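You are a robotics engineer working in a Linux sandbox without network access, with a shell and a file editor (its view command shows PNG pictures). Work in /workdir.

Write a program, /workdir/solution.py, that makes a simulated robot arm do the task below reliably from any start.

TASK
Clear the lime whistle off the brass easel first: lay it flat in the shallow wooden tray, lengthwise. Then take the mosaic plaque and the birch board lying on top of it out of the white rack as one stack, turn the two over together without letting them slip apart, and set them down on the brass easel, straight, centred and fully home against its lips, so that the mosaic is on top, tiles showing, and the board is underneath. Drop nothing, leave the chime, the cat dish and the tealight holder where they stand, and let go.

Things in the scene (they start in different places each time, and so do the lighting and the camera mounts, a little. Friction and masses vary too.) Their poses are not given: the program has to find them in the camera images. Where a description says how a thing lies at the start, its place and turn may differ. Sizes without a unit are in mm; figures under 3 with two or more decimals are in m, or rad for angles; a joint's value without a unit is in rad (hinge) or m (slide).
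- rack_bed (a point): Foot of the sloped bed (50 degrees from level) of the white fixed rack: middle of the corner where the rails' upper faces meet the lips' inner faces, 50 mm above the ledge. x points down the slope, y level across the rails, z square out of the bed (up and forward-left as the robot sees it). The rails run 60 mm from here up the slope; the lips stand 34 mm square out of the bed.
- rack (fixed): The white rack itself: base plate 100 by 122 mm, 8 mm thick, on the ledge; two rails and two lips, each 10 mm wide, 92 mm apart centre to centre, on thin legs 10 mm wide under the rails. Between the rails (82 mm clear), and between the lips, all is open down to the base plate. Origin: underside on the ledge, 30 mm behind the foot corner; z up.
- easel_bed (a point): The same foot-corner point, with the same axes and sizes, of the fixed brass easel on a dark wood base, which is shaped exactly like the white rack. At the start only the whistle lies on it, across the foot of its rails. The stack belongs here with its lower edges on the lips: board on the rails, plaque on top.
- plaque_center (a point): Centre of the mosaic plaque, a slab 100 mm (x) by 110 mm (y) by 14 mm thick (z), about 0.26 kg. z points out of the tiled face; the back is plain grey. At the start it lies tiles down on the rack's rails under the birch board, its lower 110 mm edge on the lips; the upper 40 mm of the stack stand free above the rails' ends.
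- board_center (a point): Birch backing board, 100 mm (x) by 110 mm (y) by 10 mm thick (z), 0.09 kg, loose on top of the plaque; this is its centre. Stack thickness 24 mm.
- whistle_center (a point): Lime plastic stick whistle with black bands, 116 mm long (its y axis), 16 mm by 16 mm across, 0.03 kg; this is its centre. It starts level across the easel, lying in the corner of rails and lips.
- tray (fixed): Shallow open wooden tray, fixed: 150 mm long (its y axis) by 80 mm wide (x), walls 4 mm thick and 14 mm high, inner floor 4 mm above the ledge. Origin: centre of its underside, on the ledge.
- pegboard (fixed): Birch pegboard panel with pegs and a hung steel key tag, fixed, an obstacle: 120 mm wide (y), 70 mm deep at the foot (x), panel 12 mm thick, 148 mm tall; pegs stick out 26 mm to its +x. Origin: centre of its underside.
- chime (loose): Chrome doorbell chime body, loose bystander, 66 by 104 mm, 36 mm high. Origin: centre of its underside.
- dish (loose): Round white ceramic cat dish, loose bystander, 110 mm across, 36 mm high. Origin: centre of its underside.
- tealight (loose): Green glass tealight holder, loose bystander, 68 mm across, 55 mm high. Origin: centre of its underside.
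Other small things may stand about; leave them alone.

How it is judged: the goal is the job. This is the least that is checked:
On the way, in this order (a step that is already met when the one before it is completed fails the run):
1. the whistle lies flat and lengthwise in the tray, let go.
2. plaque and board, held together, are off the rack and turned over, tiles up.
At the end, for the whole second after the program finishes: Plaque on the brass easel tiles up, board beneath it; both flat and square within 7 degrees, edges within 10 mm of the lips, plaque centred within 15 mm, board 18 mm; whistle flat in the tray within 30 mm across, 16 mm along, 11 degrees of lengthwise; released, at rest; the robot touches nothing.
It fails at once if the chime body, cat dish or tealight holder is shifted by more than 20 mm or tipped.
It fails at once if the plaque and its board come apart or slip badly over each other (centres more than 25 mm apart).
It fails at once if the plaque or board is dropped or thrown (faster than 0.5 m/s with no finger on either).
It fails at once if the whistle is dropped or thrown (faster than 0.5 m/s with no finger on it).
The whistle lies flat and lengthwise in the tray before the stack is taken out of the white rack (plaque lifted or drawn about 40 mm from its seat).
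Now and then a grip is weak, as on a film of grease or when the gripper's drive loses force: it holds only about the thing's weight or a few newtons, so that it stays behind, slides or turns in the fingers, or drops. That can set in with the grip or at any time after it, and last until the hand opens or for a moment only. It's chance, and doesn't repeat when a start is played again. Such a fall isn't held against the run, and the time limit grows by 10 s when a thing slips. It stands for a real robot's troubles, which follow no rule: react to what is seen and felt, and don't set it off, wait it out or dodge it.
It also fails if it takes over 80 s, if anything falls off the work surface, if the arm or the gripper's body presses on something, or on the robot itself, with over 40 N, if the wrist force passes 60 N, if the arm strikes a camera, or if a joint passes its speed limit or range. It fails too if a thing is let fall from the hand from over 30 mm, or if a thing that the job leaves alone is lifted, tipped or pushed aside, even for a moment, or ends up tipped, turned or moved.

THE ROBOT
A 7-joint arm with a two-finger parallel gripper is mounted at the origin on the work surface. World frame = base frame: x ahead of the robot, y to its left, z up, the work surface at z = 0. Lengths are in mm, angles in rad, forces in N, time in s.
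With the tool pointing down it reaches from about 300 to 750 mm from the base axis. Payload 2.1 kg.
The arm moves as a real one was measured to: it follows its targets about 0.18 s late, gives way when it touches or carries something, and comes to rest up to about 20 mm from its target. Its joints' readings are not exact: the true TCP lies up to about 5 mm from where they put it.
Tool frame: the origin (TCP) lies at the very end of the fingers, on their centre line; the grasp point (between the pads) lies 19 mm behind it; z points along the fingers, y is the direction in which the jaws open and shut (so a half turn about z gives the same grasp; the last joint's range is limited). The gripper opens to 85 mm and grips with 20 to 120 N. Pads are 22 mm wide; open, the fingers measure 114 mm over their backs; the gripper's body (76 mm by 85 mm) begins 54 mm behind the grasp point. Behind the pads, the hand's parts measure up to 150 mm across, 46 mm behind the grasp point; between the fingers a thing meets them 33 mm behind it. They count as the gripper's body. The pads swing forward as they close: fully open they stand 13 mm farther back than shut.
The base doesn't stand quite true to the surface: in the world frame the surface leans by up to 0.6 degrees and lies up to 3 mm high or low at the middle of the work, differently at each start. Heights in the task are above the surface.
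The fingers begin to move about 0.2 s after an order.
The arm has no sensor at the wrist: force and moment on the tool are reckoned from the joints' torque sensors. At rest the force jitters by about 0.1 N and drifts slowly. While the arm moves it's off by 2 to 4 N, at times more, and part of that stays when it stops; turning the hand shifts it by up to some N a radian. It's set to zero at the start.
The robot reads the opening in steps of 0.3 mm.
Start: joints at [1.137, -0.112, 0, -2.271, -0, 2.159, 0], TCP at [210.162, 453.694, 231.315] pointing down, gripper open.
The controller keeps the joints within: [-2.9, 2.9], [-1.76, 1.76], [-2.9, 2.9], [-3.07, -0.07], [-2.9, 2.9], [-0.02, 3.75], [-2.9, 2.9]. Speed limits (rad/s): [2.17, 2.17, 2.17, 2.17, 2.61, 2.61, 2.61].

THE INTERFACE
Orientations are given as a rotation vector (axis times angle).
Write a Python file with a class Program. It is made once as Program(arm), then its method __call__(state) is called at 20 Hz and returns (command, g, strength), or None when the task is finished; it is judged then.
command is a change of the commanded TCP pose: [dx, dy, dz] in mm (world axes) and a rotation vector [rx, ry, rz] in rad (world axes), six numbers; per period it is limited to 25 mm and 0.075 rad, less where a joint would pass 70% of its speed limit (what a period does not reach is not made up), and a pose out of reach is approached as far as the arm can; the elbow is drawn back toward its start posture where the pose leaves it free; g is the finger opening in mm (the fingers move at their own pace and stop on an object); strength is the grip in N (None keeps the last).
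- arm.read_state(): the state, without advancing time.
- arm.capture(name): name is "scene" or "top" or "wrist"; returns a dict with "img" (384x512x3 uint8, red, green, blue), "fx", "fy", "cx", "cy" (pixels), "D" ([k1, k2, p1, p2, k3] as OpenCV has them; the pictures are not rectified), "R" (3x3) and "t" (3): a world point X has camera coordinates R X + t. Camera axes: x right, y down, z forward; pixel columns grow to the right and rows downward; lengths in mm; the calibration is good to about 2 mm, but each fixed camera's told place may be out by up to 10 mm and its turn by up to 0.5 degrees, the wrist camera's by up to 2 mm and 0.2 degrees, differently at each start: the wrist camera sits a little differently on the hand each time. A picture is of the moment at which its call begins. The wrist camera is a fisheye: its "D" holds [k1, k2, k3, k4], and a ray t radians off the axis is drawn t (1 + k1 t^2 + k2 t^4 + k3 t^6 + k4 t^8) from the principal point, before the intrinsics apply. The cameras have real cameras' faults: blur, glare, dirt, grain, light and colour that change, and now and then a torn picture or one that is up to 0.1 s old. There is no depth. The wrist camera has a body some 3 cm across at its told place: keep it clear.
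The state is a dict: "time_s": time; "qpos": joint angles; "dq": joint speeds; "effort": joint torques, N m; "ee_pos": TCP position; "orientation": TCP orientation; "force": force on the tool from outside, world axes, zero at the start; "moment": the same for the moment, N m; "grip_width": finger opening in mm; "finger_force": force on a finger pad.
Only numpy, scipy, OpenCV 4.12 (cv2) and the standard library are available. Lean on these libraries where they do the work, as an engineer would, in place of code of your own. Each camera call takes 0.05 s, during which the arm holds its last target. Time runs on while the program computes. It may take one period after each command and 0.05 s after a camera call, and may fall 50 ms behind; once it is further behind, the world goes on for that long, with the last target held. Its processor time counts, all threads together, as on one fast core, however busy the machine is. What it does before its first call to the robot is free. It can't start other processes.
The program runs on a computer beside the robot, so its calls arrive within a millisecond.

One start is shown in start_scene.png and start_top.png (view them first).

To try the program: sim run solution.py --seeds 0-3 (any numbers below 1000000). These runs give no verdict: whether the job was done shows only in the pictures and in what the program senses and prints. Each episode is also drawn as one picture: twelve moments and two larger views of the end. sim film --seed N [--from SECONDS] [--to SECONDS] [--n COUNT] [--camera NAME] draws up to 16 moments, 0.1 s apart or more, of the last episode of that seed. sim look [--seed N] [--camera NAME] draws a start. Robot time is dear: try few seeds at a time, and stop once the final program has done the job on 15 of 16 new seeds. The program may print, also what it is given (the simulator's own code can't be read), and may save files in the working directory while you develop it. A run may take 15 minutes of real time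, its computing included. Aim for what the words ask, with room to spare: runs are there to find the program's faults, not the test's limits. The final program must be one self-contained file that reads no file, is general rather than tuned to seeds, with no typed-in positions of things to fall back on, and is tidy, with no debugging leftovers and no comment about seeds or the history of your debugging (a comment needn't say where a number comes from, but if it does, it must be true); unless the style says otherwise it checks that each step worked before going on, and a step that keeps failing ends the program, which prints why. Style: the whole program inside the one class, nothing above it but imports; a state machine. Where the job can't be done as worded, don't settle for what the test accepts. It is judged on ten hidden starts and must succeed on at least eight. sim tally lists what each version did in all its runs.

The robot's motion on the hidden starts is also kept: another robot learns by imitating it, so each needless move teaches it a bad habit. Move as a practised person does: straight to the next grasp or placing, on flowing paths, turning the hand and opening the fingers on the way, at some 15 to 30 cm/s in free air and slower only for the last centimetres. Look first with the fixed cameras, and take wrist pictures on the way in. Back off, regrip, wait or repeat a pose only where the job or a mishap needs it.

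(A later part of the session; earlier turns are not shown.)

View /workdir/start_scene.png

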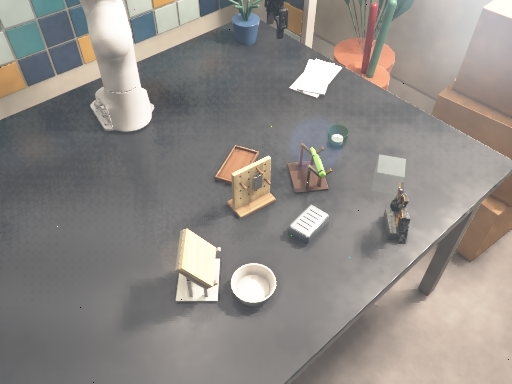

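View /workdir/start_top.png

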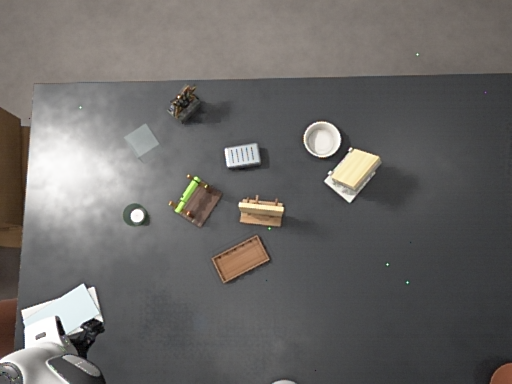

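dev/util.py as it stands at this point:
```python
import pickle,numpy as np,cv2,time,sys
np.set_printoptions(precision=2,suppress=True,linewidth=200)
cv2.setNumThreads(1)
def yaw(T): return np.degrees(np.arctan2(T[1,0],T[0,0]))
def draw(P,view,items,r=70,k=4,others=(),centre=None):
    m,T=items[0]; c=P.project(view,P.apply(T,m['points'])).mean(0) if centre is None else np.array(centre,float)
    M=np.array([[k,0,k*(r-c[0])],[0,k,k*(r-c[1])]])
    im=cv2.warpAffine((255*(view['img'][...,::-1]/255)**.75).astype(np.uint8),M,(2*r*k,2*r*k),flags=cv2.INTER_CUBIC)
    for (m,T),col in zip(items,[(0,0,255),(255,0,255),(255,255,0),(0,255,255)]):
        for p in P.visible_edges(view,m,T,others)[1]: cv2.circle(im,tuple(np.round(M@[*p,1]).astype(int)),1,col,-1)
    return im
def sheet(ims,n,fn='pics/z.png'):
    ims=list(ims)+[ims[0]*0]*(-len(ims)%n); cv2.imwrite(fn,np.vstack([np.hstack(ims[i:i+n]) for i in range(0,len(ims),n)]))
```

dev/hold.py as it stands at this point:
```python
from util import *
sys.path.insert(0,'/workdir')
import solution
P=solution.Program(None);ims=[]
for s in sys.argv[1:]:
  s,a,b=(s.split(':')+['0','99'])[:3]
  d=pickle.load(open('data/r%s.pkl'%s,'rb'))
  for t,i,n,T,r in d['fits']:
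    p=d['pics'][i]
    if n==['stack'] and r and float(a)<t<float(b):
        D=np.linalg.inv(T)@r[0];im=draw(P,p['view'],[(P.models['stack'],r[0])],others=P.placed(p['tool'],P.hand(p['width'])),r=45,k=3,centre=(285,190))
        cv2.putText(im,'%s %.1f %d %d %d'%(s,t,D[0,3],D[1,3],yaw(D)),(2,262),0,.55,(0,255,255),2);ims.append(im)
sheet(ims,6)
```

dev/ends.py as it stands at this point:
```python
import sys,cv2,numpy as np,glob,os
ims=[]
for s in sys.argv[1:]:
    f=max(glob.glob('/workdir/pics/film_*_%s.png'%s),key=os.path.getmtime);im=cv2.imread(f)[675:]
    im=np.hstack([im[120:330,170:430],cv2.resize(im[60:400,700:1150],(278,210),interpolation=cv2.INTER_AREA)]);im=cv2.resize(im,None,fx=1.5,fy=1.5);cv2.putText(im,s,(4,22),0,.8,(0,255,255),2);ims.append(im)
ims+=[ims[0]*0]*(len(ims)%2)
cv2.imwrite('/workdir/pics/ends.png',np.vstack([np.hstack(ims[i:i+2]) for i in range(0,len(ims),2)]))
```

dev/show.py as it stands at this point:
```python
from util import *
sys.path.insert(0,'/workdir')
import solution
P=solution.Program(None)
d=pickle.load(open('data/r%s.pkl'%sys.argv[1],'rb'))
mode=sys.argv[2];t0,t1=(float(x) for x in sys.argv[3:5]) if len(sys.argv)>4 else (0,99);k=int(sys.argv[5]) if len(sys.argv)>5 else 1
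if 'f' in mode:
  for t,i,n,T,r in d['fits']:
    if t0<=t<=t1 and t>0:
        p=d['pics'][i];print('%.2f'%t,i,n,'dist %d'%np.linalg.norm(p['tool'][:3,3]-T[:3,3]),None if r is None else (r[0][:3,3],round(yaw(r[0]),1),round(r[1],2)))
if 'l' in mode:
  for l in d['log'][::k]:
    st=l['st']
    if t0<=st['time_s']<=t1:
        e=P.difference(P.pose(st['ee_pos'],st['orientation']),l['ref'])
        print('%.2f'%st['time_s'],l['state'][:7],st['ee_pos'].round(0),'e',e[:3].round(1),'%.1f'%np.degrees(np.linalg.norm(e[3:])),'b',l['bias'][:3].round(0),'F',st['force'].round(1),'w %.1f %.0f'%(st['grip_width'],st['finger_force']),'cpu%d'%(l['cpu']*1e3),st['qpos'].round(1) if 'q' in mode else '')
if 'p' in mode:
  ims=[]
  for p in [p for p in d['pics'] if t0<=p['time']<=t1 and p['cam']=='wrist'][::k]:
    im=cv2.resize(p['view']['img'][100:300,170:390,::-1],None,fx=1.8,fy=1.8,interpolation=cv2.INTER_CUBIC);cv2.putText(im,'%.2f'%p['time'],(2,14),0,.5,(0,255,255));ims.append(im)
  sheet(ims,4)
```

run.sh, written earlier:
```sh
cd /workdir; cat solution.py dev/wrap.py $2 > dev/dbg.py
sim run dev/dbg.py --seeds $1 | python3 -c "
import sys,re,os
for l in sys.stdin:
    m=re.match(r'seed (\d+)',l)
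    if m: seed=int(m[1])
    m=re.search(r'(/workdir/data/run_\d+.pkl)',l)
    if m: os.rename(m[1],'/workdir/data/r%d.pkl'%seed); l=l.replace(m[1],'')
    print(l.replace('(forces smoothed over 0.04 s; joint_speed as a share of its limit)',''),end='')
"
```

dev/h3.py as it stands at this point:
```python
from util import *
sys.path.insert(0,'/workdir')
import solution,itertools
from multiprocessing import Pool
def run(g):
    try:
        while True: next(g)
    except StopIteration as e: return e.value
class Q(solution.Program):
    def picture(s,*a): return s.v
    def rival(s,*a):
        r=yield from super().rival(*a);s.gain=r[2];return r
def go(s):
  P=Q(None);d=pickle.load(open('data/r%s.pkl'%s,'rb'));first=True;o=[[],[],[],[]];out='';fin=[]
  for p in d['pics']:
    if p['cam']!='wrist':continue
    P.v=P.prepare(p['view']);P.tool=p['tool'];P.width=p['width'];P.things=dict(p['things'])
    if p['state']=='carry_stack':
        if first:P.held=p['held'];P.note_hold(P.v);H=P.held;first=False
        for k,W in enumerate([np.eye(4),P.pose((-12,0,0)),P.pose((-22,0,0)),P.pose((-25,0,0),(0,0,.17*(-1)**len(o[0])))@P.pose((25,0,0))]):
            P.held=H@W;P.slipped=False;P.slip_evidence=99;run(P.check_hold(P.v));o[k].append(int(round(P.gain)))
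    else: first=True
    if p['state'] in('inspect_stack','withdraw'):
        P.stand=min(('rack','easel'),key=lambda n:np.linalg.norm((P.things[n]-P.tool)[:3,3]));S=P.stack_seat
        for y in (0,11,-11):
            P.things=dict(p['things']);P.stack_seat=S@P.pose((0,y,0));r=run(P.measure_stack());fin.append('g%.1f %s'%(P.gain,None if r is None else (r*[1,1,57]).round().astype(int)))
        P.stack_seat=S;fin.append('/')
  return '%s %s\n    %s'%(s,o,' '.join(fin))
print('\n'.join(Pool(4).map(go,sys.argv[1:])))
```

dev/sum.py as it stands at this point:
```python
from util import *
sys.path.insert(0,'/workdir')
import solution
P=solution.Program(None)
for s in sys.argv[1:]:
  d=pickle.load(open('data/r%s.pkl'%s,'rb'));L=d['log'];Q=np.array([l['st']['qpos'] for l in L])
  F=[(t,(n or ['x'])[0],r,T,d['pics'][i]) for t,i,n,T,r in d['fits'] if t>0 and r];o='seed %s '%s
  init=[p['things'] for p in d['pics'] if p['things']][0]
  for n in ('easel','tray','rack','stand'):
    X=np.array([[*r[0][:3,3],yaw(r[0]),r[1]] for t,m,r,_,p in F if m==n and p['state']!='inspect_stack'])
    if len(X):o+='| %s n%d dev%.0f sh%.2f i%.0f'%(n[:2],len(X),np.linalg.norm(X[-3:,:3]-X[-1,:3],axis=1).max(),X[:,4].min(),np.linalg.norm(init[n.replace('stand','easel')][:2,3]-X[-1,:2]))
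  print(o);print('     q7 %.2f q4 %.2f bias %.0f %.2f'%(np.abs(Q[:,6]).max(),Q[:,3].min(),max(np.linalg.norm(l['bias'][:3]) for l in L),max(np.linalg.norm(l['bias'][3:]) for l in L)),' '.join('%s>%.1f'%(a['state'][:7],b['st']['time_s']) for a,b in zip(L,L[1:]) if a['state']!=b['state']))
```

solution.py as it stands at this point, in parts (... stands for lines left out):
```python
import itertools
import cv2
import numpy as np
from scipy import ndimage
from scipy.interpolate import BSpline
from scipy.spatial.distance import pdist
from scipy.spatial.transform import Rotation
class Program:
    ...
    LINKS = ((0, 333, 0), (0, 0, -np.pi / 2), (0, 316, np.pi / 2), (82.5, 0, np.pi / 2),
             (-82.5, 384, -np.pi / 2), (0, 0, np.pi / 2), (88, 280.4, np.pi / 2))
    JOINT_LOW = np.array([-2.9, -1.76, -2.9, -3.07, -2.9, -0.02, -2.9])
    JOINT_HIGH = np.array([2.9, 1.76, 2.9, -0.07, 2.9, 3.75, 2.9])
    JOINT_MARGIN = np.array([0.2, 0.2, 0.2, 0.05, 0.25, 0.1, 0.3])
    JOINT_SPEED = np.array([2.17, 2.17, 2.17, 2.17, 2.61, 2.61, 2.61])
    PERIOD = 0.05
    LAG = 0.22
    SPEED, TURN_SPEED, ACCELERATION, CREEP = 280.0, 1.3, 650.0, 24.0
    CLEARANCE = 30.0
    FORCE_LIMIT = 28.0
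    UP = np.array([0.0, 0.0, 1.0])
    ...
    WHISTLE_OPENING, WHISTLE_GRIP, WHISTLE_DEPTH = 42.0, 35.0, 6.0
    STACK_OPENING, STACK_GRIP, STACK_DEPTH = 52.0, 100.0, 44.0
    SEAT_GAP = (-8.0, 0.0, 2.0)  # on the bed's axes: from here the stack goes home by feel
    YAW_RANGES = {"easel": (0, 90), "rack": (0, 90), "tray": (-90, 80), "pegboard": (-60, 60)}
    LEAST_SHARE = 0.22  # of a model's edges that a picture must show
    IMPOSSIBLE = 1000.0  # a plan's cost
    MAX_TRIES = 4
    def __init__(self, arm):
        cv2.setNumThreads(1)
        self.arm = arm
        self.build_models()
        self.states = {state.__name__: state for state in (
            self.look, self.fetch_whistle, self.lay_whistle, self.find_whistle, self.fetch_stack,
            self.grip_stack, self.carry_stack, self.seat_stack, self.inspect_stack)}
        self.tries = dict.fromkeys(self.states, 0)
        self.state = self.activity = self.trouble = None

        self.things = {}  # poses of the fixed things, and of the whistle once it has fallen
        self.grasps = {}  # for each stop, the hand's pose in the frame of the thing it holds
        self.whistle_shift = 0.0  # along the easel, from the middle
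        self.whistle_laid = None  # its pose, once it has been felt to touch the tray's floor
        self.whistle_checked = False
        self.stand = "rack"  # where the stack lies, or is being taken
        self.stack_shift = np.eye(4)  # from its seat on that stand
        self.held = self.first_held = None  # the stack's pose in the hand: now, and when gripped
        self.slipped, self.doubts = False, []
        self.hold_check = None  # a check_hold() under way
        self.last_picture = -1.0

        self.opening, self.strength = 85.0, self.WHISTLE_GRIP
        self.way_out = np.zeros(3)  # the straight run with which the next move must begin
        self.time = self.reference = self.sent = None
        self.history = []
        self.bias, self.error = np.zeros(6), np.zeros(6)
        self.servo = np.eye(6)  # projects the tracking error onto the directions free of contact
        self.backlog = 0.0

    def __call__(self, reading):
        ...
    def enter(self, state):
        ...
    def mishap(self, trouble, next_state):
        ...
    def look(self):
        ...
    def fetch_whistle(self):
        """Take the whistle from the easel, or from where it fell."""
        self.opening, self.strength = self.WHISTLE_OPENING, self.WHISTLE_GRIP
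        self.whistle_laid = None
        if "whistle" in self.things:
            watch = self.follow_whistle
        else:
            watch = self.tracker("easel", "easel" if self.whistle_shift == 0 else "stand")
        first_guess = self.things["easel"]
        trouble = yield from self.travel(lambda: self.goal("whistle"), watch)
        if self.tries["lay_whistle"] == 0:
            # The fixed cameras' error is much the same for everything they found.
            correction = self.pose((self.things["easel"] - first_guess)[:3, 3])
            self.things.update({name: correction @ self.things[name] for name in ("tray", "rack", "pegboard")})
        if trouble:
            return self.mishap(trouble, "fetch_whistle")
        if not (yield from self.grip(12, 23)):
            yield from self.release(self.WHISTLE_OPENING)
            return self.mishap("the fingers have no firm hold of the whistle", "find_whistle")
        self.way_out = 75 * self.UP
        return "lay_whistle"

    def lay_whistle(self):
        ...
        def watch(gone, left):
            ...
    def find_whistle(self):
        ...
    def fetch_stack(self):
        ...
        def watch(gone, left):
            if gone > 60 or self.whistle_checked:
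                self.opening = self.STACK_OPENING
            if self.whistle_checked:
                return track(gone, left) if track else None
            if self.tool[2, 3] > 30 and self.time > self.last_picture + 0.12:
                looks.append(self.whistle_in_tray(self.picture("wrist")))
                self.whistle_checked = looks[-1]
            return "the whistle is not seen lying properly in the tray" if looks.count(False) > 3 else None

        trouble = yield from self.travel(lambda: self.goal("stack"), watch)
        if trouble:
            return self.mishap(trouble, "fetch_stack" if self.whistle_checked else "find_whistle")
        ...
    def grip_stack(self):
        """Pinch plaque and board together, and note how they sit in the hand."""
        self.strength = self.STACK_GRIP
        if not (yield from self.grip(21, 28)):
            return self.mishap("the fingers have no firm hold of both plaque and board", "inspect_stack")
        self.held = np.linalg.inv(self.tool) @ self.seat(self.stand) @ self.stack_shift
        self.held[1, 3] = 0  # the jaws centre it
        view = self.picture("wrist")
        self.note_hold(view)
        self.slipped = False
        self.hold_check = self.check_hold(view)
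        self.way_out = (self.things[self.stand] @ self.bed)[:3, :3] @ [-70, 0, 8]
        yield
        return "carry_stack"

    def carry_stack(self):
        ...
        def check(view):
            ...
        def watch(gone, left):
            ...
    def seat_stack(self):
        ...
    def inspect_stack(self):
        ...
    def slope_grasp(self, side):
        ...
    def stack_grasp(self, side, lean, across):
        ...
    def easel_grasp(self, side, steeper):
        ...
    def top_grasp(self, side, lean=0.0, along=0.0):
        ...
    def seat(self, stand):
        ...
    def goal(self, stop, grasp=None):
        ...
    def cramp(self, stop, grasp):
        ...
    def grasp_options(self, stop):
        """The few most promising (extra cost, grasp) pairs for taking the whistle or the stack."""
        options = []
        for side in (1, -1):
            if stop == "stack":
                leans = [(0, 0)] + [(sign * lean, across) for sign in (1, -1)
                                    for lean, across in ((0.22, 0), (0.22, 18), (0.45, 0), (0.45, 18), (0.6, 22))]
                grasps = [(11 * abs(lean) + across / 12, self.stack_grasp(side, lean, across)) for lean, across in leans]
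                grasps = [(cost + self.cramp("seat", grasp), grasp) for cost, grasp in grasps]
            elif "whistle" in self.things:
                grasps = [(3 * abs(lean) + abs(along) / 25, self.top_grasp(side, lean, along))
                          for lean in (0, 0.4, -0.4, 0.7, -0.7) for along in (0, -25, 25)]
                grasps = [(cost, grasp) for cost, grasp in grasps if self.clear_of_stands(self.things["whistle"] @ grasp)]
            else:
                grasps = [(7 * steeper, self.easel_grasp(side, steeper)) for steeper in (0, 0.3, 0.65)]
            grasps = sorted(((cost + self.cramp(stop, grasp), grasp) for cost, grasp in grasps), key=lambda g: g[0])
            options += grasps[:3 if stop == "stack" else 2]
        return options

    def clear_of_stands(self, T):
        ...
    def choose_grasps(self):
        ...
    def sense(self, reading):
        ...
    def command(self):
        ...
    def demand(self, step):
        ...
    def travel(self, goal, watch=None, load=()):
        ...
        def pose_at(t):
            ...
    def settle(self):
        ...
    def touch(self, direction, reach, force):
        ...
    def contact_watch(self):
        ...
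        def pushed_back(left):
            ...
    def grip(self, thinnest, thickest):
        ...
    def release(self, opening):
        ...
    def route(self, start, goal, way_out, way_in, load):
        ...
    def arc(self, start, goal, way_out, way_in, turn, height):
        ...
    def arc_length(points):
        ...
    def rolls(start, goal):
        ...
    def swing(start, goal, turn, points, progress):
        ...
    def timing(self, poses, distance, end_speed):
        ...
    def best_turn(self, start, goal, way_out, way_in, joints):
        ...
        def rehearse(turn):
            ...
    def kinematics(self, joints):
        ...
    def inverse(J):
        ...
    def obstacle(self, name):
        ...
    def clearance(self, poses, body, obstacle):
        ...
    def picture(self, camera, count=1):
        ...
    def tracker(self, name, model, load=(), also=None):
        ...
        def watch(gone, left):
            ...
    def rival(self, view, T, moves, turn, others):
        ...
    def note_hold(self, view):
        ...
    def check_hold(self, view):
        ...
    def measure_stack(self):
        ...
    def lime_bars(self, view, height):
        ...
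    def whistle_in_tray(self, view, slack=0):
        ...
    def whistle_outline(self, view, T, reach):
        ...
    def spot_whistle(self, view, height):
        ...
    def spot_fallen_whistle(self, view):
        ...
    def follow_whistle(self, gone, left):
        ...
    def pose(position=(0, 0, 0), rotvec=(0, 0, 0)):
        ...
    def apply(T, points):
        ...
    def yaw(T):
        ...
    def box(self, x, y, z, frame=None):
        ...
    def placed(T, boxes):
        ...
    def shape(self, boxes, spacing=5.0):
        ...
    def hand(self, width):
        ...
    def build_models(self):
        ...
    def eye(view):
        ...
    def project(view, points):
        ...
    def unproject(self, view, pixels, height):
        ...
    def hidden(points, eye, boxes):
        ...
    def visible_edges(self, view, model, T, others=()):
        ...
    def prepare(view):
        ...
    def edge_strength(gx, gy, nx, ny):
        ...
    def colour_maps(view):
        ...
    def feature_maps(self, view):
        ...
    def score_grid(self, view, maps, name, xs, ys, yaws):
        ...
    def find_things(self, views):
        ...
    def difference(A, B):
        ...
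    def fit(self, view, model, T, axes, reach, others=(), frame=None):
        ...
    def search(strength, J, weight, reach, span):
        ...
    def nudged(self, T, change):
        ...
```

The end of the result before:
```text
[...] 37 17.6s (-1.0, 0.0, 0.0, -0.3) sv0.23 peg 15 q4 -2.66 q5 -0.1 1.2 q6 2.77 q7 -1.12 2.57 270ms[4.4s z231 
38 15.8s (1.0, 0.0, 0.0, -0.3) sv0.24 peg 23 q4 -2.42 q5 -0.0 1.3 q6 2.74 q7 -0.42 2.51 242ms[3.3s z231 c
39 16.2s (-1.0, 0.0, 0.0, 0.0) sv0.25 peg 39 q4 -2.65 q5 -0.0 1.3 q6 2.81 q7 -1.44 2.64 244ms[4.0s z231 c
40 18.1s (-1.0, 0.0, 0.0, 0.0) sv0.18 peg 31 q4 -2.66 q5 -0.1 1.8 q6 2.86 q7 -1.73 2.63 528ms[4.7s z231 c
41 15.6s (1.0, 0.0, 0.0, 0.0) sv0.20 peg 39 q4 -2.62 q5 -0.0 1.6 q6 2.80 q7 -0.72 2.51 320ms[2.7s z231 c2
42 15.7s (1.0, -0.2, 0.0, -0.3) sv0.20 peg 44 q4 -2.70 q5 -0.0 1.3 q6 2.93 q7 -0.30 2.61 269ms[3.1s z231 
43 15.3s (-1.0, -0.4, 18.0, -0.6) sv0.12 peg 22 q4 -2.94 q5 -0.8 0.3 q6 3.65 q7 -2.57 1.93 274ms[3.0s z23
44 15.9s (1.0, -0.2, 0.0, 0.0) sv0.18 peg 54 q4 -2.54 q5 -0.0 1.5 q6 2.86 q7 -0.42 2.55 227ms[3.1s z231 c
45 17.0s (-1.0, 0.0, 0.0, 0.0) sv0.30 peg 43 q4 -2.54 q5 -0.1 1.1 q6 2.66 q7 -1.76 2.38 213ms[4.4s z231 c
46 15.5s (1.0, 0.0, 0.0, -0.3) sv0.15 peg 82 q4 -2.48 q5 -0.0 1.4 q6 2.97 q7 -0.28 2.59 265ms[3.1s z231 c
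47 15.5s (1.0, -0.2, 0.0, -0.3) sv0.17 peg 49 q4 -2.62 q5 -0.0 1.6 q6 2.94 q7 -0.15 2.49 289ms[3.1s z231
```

```bash
cd /workdir; sed -i 's/(7 \* steeper,/(13 * steeper,/' solution.py; cat > dev/h3.py <<'E'
from util import *
sys.path.insert(0,'/workdir')
import solution,itertools
from multiprocessing import Pool
def run(g):
    try:
        while True: next(g)
    except StopIteration as e: return e.value
class Q(solution.Program):
    def picture(s,*a): return s.v
    def fit(s,v,m,*a):
        r=super().fit(v,m,*a)
        if m is s.models['plaque']: s.alone=r and r[1]
        return r
    def rival(s,*a):
        r=yield from super().rival(*a);s.gain=r[2];s.sh=r[0] and r[0][1];return r
def go(s):
  P=Q(None);d=pickle.load(open('data/r%s.pkl'%s,'rb'));first=True;o=[];fin=[];tr=[]
  for p in d['pics']:
    if p['cam']!='wrist':continue
    P.v=P.prepare(p['view']);P.v['tool']=p['tool'];P.v['hand']=P.placed(p['tool'],P.hand(p['width']));P.things=dict(p['things'])
    if p['state'] in('carry_stack','grip_stack'):
        if first:P.held=p['held'];P.note_hold(P.v);H=P.held;first=False;o.append('/')
        run(P.check_hold(P.v));o.append('%.0f'%P.gain+'!'*P.slipped);P.held=H;P.slipped=False
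    else: first=True
    if p['state']=='lay_whistle':
        T=p['things']['tray'].copy();T[2,3]=p['things']['easel'][2,3];r=P.fit(P.v,P.models['tray'],T,(0,1,2,5),(9,9,4,.05),P.v['hand']);tr.append('%.0f(%.2f)'%(r[0][2,3],r[1]))
    if p['state'] in('inspect_stack','withdraw'):
        P.stand=min(('rack','easel'),key=lambda n:np.linalg.norm((P.things[n]-P.tool if 0 else P.things[n]-p['tool'])[:3,3]));P.alone=0
        r=run(P.measure_stack());fin.append('%s sh%.2f/%.2f %s'%(P.stand[0],P.sh,P.alone,None if r is None else (r*[1,1,57]).round().astype(int)))
  return '%s %s | tray %s\n    %s'%(s,' '.join(o),' '.join(tr[-3:]),' '.join(fin[-4:]))
print('\n'.join(Pool(4).map(go,sys.argv[1:])))
E
OMP_NUM_THREADS=1 python3 dev/h3.py 0 5 6 7 19 20 22 23 24 25 26 27 29 30 31 33
```

```text
0 / 5 4 5 6 1 2 2 0 0 0 | tray 3(0.59) 2(0.67) 2(0.71)
    e sh0.57/0.47 [0 1 0]
5 / 2 1 2 2 1 1 1 2 2 2 | tray 3(0.62) 2(0.81) 1(0.82)
    e sh0.74/0.61 [0 0 0]
6 / 0 0 0 0 0 0 0 0 1 1 | tray 4(0.55) 4(0.66) 4(0.68)
    e sh0.47/0.41 [0 1 0]
7 / 0 0 0 2 2 1 0 0 0 0 1 2 0 0 0 0 0 1 | tray 5(0.62) 4(0.81) 4(0.82)
    e sh0.66/0.52 [0 0 0]
19 / 0 0 0 0 1 0 0 0 0 0 | tray 2(0.70) 1(0.74) 1(0.73)
    e sh0.64/0.51 [0 1 0]
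20 / 0 0 0 0 2 0 0 0 0 0 0 | tray 2(0.73) 1(0.69) 2(0.77)
    e sh0.58/0.52 [ 0 -8  0]
22 / 0 0 0 0 0 0 1 0 0 | tray -3(0.65) -1(0.76) -1(0.79)
    e sh0.62/0.54 [0 0 0]
23 / 0 0 0 0 0 0 0 1 2 0 0 | tray 2(0.68) 3(0.74) 2(0.74)
    e sh0.54/0.43 [ 0 -1  0]
24 / 3 2 4 2 1 3 3 3 2 3 | tray 0(0.63) 0(0.68) 0(0.71)
    e sh0.38/0.38 [1 5 0]
25 / 3 3 3 2 0 0 0 0 0 | tray 3(0.70) 2(0.82) 3(0.84)
    e sh0.67/0.51 [ 0 -1  0]
26 / 0 0 0 0 1 0 0 0 0 0 0 0 | tray -1(0.68) -1(0.72) -1(0.76)
    e sh0.61/0.44 [0 0 0]
27 / 0 0 / 1 1 / 1 2 0 1 2 1 0 1 1 1 1 1 | tray 4(0.72) 3(0.77) 2(0.80)
    r sh0.60/0.55 [ 1 -6  0] r sh0.59/0.50 [ 0 -6  0] r sh0.59/0.50 [ 0 -1  0] e sh0.39/0.43 [1 0 0]
29 / 0 0 | tray 2(0.50) 4(0.55) 4(0.55)
    r sh0.29/0.34 [0 1 0] r sh0.28/0.31 [  3 -17  11] r sh0.28/0.33 [0 1 0]
30 / 1 0 / 0 0 / 1 0 1 0 1 1 0 2 | tray 0(0.67) 0(0.71) -0(0.73)
    r sh0.40/0.35 [ -1 -16 -12] r sh0.42/0.39 [-1 -2  0] r sh0.42/0.37 [ 0 -1  0] e sh0.37/0.54 None
31 / 1 1 0 / 2 2 | tray 1(0.69) 2(0.70) 1(0.66)
    r sh0.48/0.36 [  3  20 -12] r sh0.20/0.14 [ -3  17 -11] r sh0.21/0.15 [ -2  16 -11] r sh0.20/0.18 [ -1  23 -11]
33 / 0 0 / 0 0 / 1 0 1 0 0 0 1 | tray 1(0.76) 1(0.81) 1(0.84)
    r sh0.64/0.50 [0 0 0] r sh0.66/0.48 [0 0 0] r sh0.66/0.49 [0 0 0] e sh0.63/0.45 [0 0 0]
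```

```bash
cd /workdir; sed -i "s/    if len(X):o+=/    if len(X):o+=/" dev/sum.py; python3 dev/hold.py 24:20.5:21; cp pics/z.png pics/z2.png; bash dev/run.sh 27-32 | grep -v -e drawn -e printed:; python3 dev/sum.py 27 28 29 30 31 32; python3 dev/ends.py 27 28 29 30 31 32; python3 dev/show.py 24 p 18 21
```

View /workdir/pics/ends.png

View /workdir/pics/z.png

```text
seed 27: ran (22.22 s, 1.22 s of it while the program computed)
  peaks : {'wrist_N': 23.56, 'joint_speed': 0.68}
    Done.
    touch True 18.1 g0.0 g0.0 g1.4 g2.4 g1.3 g1.0 g2.4 g0.8 g0.0 g0.0 g2.5 g0.2 g0.0 g0.3 g1.3 touch True 12.5 g2.0 fin[ 0.1  0.8 -0.3]
seed 28: ran (22.42 s, 1.38 s of it while the program computed)
  peaks : {'wrist_N': 7.88, 'joint_speed': 0.49}
    Done.
    touch True 18.0 g0.8 g1.8 g1.6 g2.4 g1.6 g1.3 g1.3 g0.6 g0.4 touch True 15.5 g0.2 fin[-0.   0.3 -0.2]
seed 29: ran (23.38 s, 1.03 s of it while the program computed)
  peaks : {'wrist_N': 12.26, 'joint_speed': 0.62}
    Done.
    touch True 8.2 g0.1 g0.0 g0.5 g0.0 g0.0 g0.0 g0.0 g0.0 g0.4 g0.4 touch True 11.8 g0.8 fin[ 0.4 -0.   0. ]
seed 30: ran (24.03 s, 1.48 s of it while the program computed)
  peaks : {'wrist_N': 9.05, 'joint_speed': 0.65}
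    Done.
    touch True 18.2 g1.2 g0.2 g1.4 g2.2 g4.2 g1.5 g1.1 g0.0 g0.0 g0.5 g1.3 touch True 14.4 g0.0 fin[ 0.2  0.2 -0.2]
seed 31: ran (21.17 s, 0.82 s of it while the program computed)
  peaks : {'wrist_N': 14.15, 'joint_speed': 0.69}
    Done.
    touch True 22.4 g1.0 g0.8 g0.0 g0.0 g0.0 g0.6 g1.4 g0.0 g0.2 g0.8 touch True 7.7 g0.0 fin[ 0.2 -0.1  0. ]
seed 32: ran (22.62 s, 1.23 s of it while the program computed)
  peaks : {'wrist_N': 10.82, 'joint_speed': 0.67}
    Done.
    touch True 22.8 g1.1 g1.5 g1.7 g0.8 g0.0 g0.9 g0.0 g0.3 g0.0 g0.3 g0.4 g0.1 touch True 10.3 g0.3 fin[-1.   0.4  0.1]
6 run
seed 27 | ea n6 dev1 sh0.60 i7| tr n7 dev2 sh0.72 i10| ra n6 dev2 sh0.51 i7| st n8 dev2 sh0.52 i8
     q7 2.53 q4 -2.78 bias 18 0.07 look>1.6 fetch_w>5.6 lay_whi>10.6 fetch_s>13.2 grip_st>13.9 carry_s>18.2 seat_st>18.7 inspect>20.9
seed 28 | ea n5 dev2 sh0.43 i9| tr n6 dev2 sh0.53 i15| ra n7 dev1 sh0.43 i9| st n4 dev1 sh0.36 i9
     q7 2.24 q4 -2.75 bias 22 0.04 look>1.7 fetch_w>6.4 lay_whi>10.5 fetch_s>14.0 grip_st>14.9 carry_s>18.9 seat_st>19.6 inspect>21.1
seed 29 | ea n5 dev2 sh0.29 i8| tr n7 dev3 sh0.40 i6| ra n9 dev1 sh0.26 i6| st n6 dev2 sh0.26 i9
     q7 2.45 q4 -2.89 bias 16 0.04 look>1.4 fetch_w>6.7 lay_whi>11.2 fetch_s>15.3 grip_st>16.0 carry_s>20.1 seat_st>20.6 inspect>22.1
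seed 30 | ea n5 dev1 sh0.43 i2| tr n9 dev2 sh0.51 i3| ra n7 dev1 sh0.41 i5| st n6 dev2 sh0.40 i3
     q7 2.58 q4 -2.75 bias 19 0.05 look>1.8 fetch_w>6.7 lay_whi>11.4 fetch_s>15.2 grip_st>16.0 carry_s>20.3 seat_st>21.2 inspect>22.7
seed 31 | ea n6 dev1 sh0.53 i4| tr n5 dev1 sh0.66 i2| ra n6 dev2 sh0.55 i2| st n6 dev2 sh0.58 i3
     q7 2.61 q4 -2.74 bias 18 0.05 look>1.2 fetch_w>5.2 lay_whi>9.2 fetch_s>12.9 grip_st>13.7 carry_s>17.9 seat_st>18.3 inspect>19.9
seed 32 | ea n5 dev2 sh0.55 i12| tr n5 dev3 sh0.71 i10| ra n6 dev2 sh0.53 i13| st n8 dev2 sh0.52 i10
     q7 2.21 q4 -2.56 bias 22 0.07 look>1.6 fetch_w>5.5 lay_whi>9.5 fetch_s>12.7 grip_st>14.0 carry_s>18.7 seat_st>19.4 inspect>21.3
```

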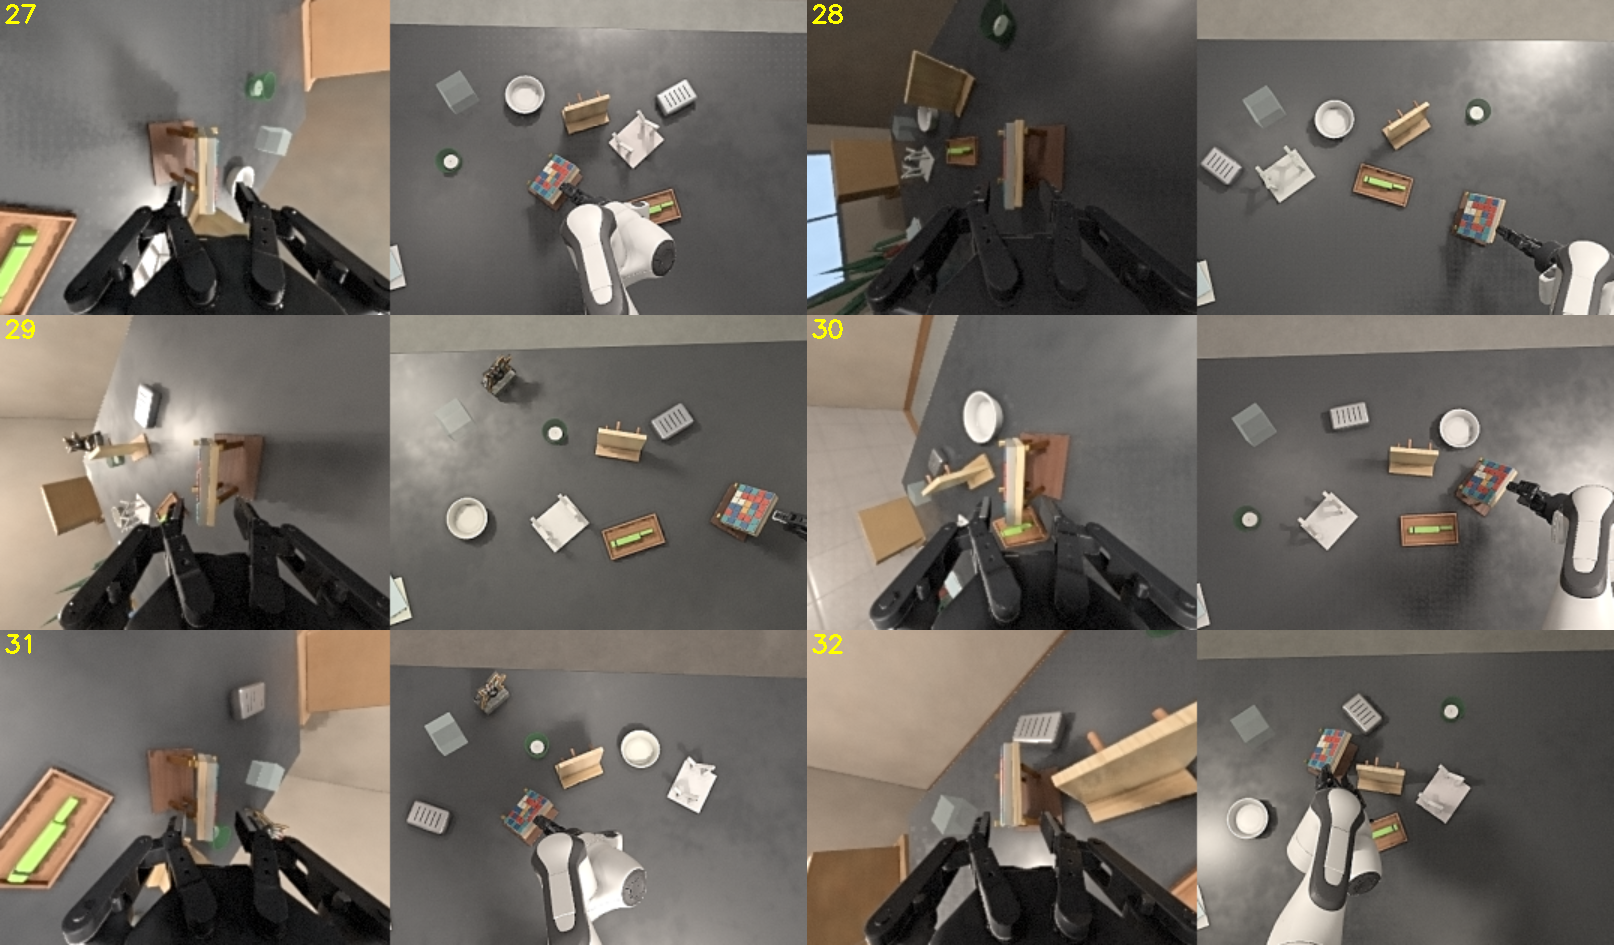

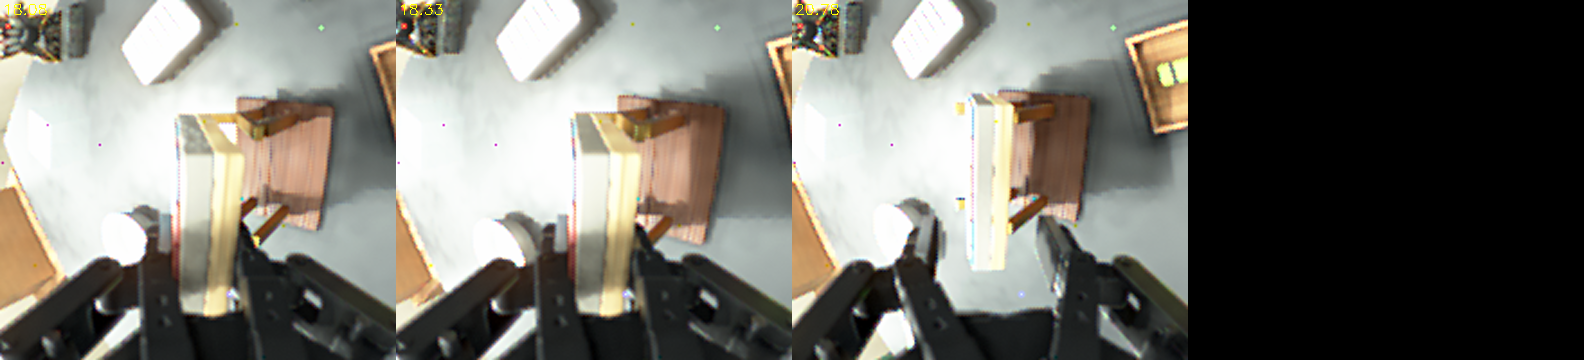

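```bash
cd /workdir; cat > dev/seat.py <<'E'
from util import *
sys.path.insert(0,'/workdir')
import solution
P=solution.Program(None);im=np.full((200*len(sys.argv[1:]),1500,3),255,np.uint8)
for k,s in enumerate(sys.argv[1:]):
  d=pickle.load(open('data/r%s.pkl'%s,'rb'));L=d['log'];I=[i for i,l in enumerate(L) if l['state']=='seat_stack']
  p=[p for p in d['pics'] if p['state']=='carry_stack'][-1];q=[p for p in d['pics'] if p['state']=='inspect_stack'][-1];P.things=q['things'];B=(P.things['easel']@P.bed)[:3,:3]
  def rel(i):
    st=L[i]['st'];return B.T@((P.pose(st['ee_pos'],st['orientation'])@q['held'])[:3,3]-P.seat('easel')[:3,3])
  F=np.array([l['st']['force'] for l in L]);m=np.linalg.norm(F,axis=1).argmax()
  print(s,'start',rel(I[0]).round(1),'end',rel(I[-1]+2).round(1),'dF',(B.T@(F[I[-1]+2]-F[I[0]])).round(1),'peak',L[m]['state'],round(L[m]['st']['time_s'],1),F[m].round())
  t=np.array([l['st']['time_s'] for l in L]);X=np.array([l['st']['ee_pos'] for l in L]);v=np.linalg.norm(np.diff(X,axis=0),axis=1)/np.diff(t)
  for y in(0,150,300):cv2.line(im,(0,200*k+195-y//2),(1500,200*k+195-y//2),(200,200,200))
  cv2.polylines(im,[np.c_[t[1:]*62,200*k+195-v/2].astype(np.int32)],False,(0,0,200))
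cv2.imwrite('pics/z.png',im)
E
python3 dev/seat.py 24 27 28 29 30 31 32; python3 dev/show.py 27 l 9.3 10.7 2 | cut -c1-110
```

View /workdir/pics/z.png

```text
24 start [-12.8   0.4   2.3] end [-5.4 -0.8  3.1] dF [-4.9  2.1  0.7] peak lay_whistle 9.7 [-8.  1. 20.]
27 start [-11.3  -5.9   4.8] end [ 0.2 -0.9 -1.2] dF [-12.    2.3   0.5] peak lay_whistle 10.5 [-18.   4.  27.]
28 start [-15.4  -4.    4.1] end [-0.1 -0.4  1.4] dF [-6.9  0.8  1.4] peak lay_whistle 10.2 [-4.  0. 16.]
29 start [-14.1  -4.7   2.8] end [-1.9 -1.3  2.9] dF [-3.1  0.6  2.8] peak grip_stack 15.8 [ -9. -13.   9.]
30 start [-15.5  -4.7   5.9] end [-1.6 -1.   2.1] dF [-6.8  0.2  1.1] peak lay_whistle 11.1 [-8.  1. 19.]
31 start [-9.8 -1.4  3.2] end [-2.2 -0.3  0.9] dF [-7.9  4.2  2.2] peak lay_whistle 9.0 [-11.  -4.  13.]
32 start [-16.1  -6.4   9.6] end [-7.1 -1.7  2. ] dF [-5.6  1.   1.6] peak lay_whistle 9.3 [-8.  3. 11.]
9.37 lay_whi [ 441. -139.   23.] e [-0.4  1.6  3.9] 0.8 b [13. -1. -4.] F [-0.9  2.   2.3] w 15.8 6 cpu1 
9.47 lay_whi [ 442. -139.   21.] e [0.7 1.6 4.4] 0.6 b [12. -1. -4.] F [-0.9  1.9  3.2] w 15.8 6 cpu1 
9.57 lay_whi [ 443. -140.   20.] e [1.4 1.2 5.4] 0.4 b [12. -2. -4.] F [-0.9  1.7  3.3] w 15.8 6 cpu1 
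9.67 lay_whi [ 443. -140.   18.] e [1.5 0.8 6.2] 0.3 b [12. -2. -4.] F [-0.3  2.   3.9] w 15.8 6 cpu1 
9.77 lay_whi [ 443. -140.   16.] e [1.3 0.6 6.7] 0.4 b [11. -2. -4.] F [-0.6  1.7  4.1] w 15.8 6 cpu1 
9.87 lay_whi [ 443. -140.   14.] e [1.1 0.6 6.9] 0.4 b [11. -2. -4.] F [-0.6  1.6  3.4] w 15.8 6 cpu1 
9.97 lay_whi [ 443. -140.   12.] e [1.2 0.8 7.1] 0.5 b [11. -3. -4.] F [-1.   1.5  3.2] w 15.8 6 cpu1 
10.07 lay_whi [ 443. -140.    9.] e [1.1 0.8 7.2] 0.6 b [10. -3. -4.] F [-0.6  2.2  2.7] w 15.8 6 cpu1 
10.17 lay_whi [ 443. -140.    7.] e [0.8 0.7 7.1] 0.5 b [10. -3. -4.] F [-0.9  1.6  2.4] w 15.8 6 cpu1 
10.27 lay_whi [ 443. -141.    5.] e [0.9 0.4 2. ] 0.4 b [10. -3. -4.] F [-2.5  2.9 15. ] w 16.1 9 cpu0 
10.37 lay_whi [ 444. -141.    5.] e [ 2.2 -0.2  2.2] 0.3 b [10. -3. -4.] F [-4.   2.7  8.2] w 15.0 43 cpu0 
10.47 lay_whi [ 444. -141.    5.] e [ 2.2 -0.2  2.3] 0.3 b [10. -3. -4.] F [-4.6  2.7  8.1] w 15.0 44 cpu0 
10.57 fetch_s [ 439. -143.    5.] e [-2.3 -1.8  0.2] 1.0 b [10. -3. -4.] F [-11.9   3.1  13.6] w 27.9 8 cpu7 
10.67 fetch_s [ 440. -143.    5.] e [-2.1 -2.1 -5.1] 1.1 b [11. -2. -5.] F [-5.8  2.   6.9] w 28.9 4 cpu1
```

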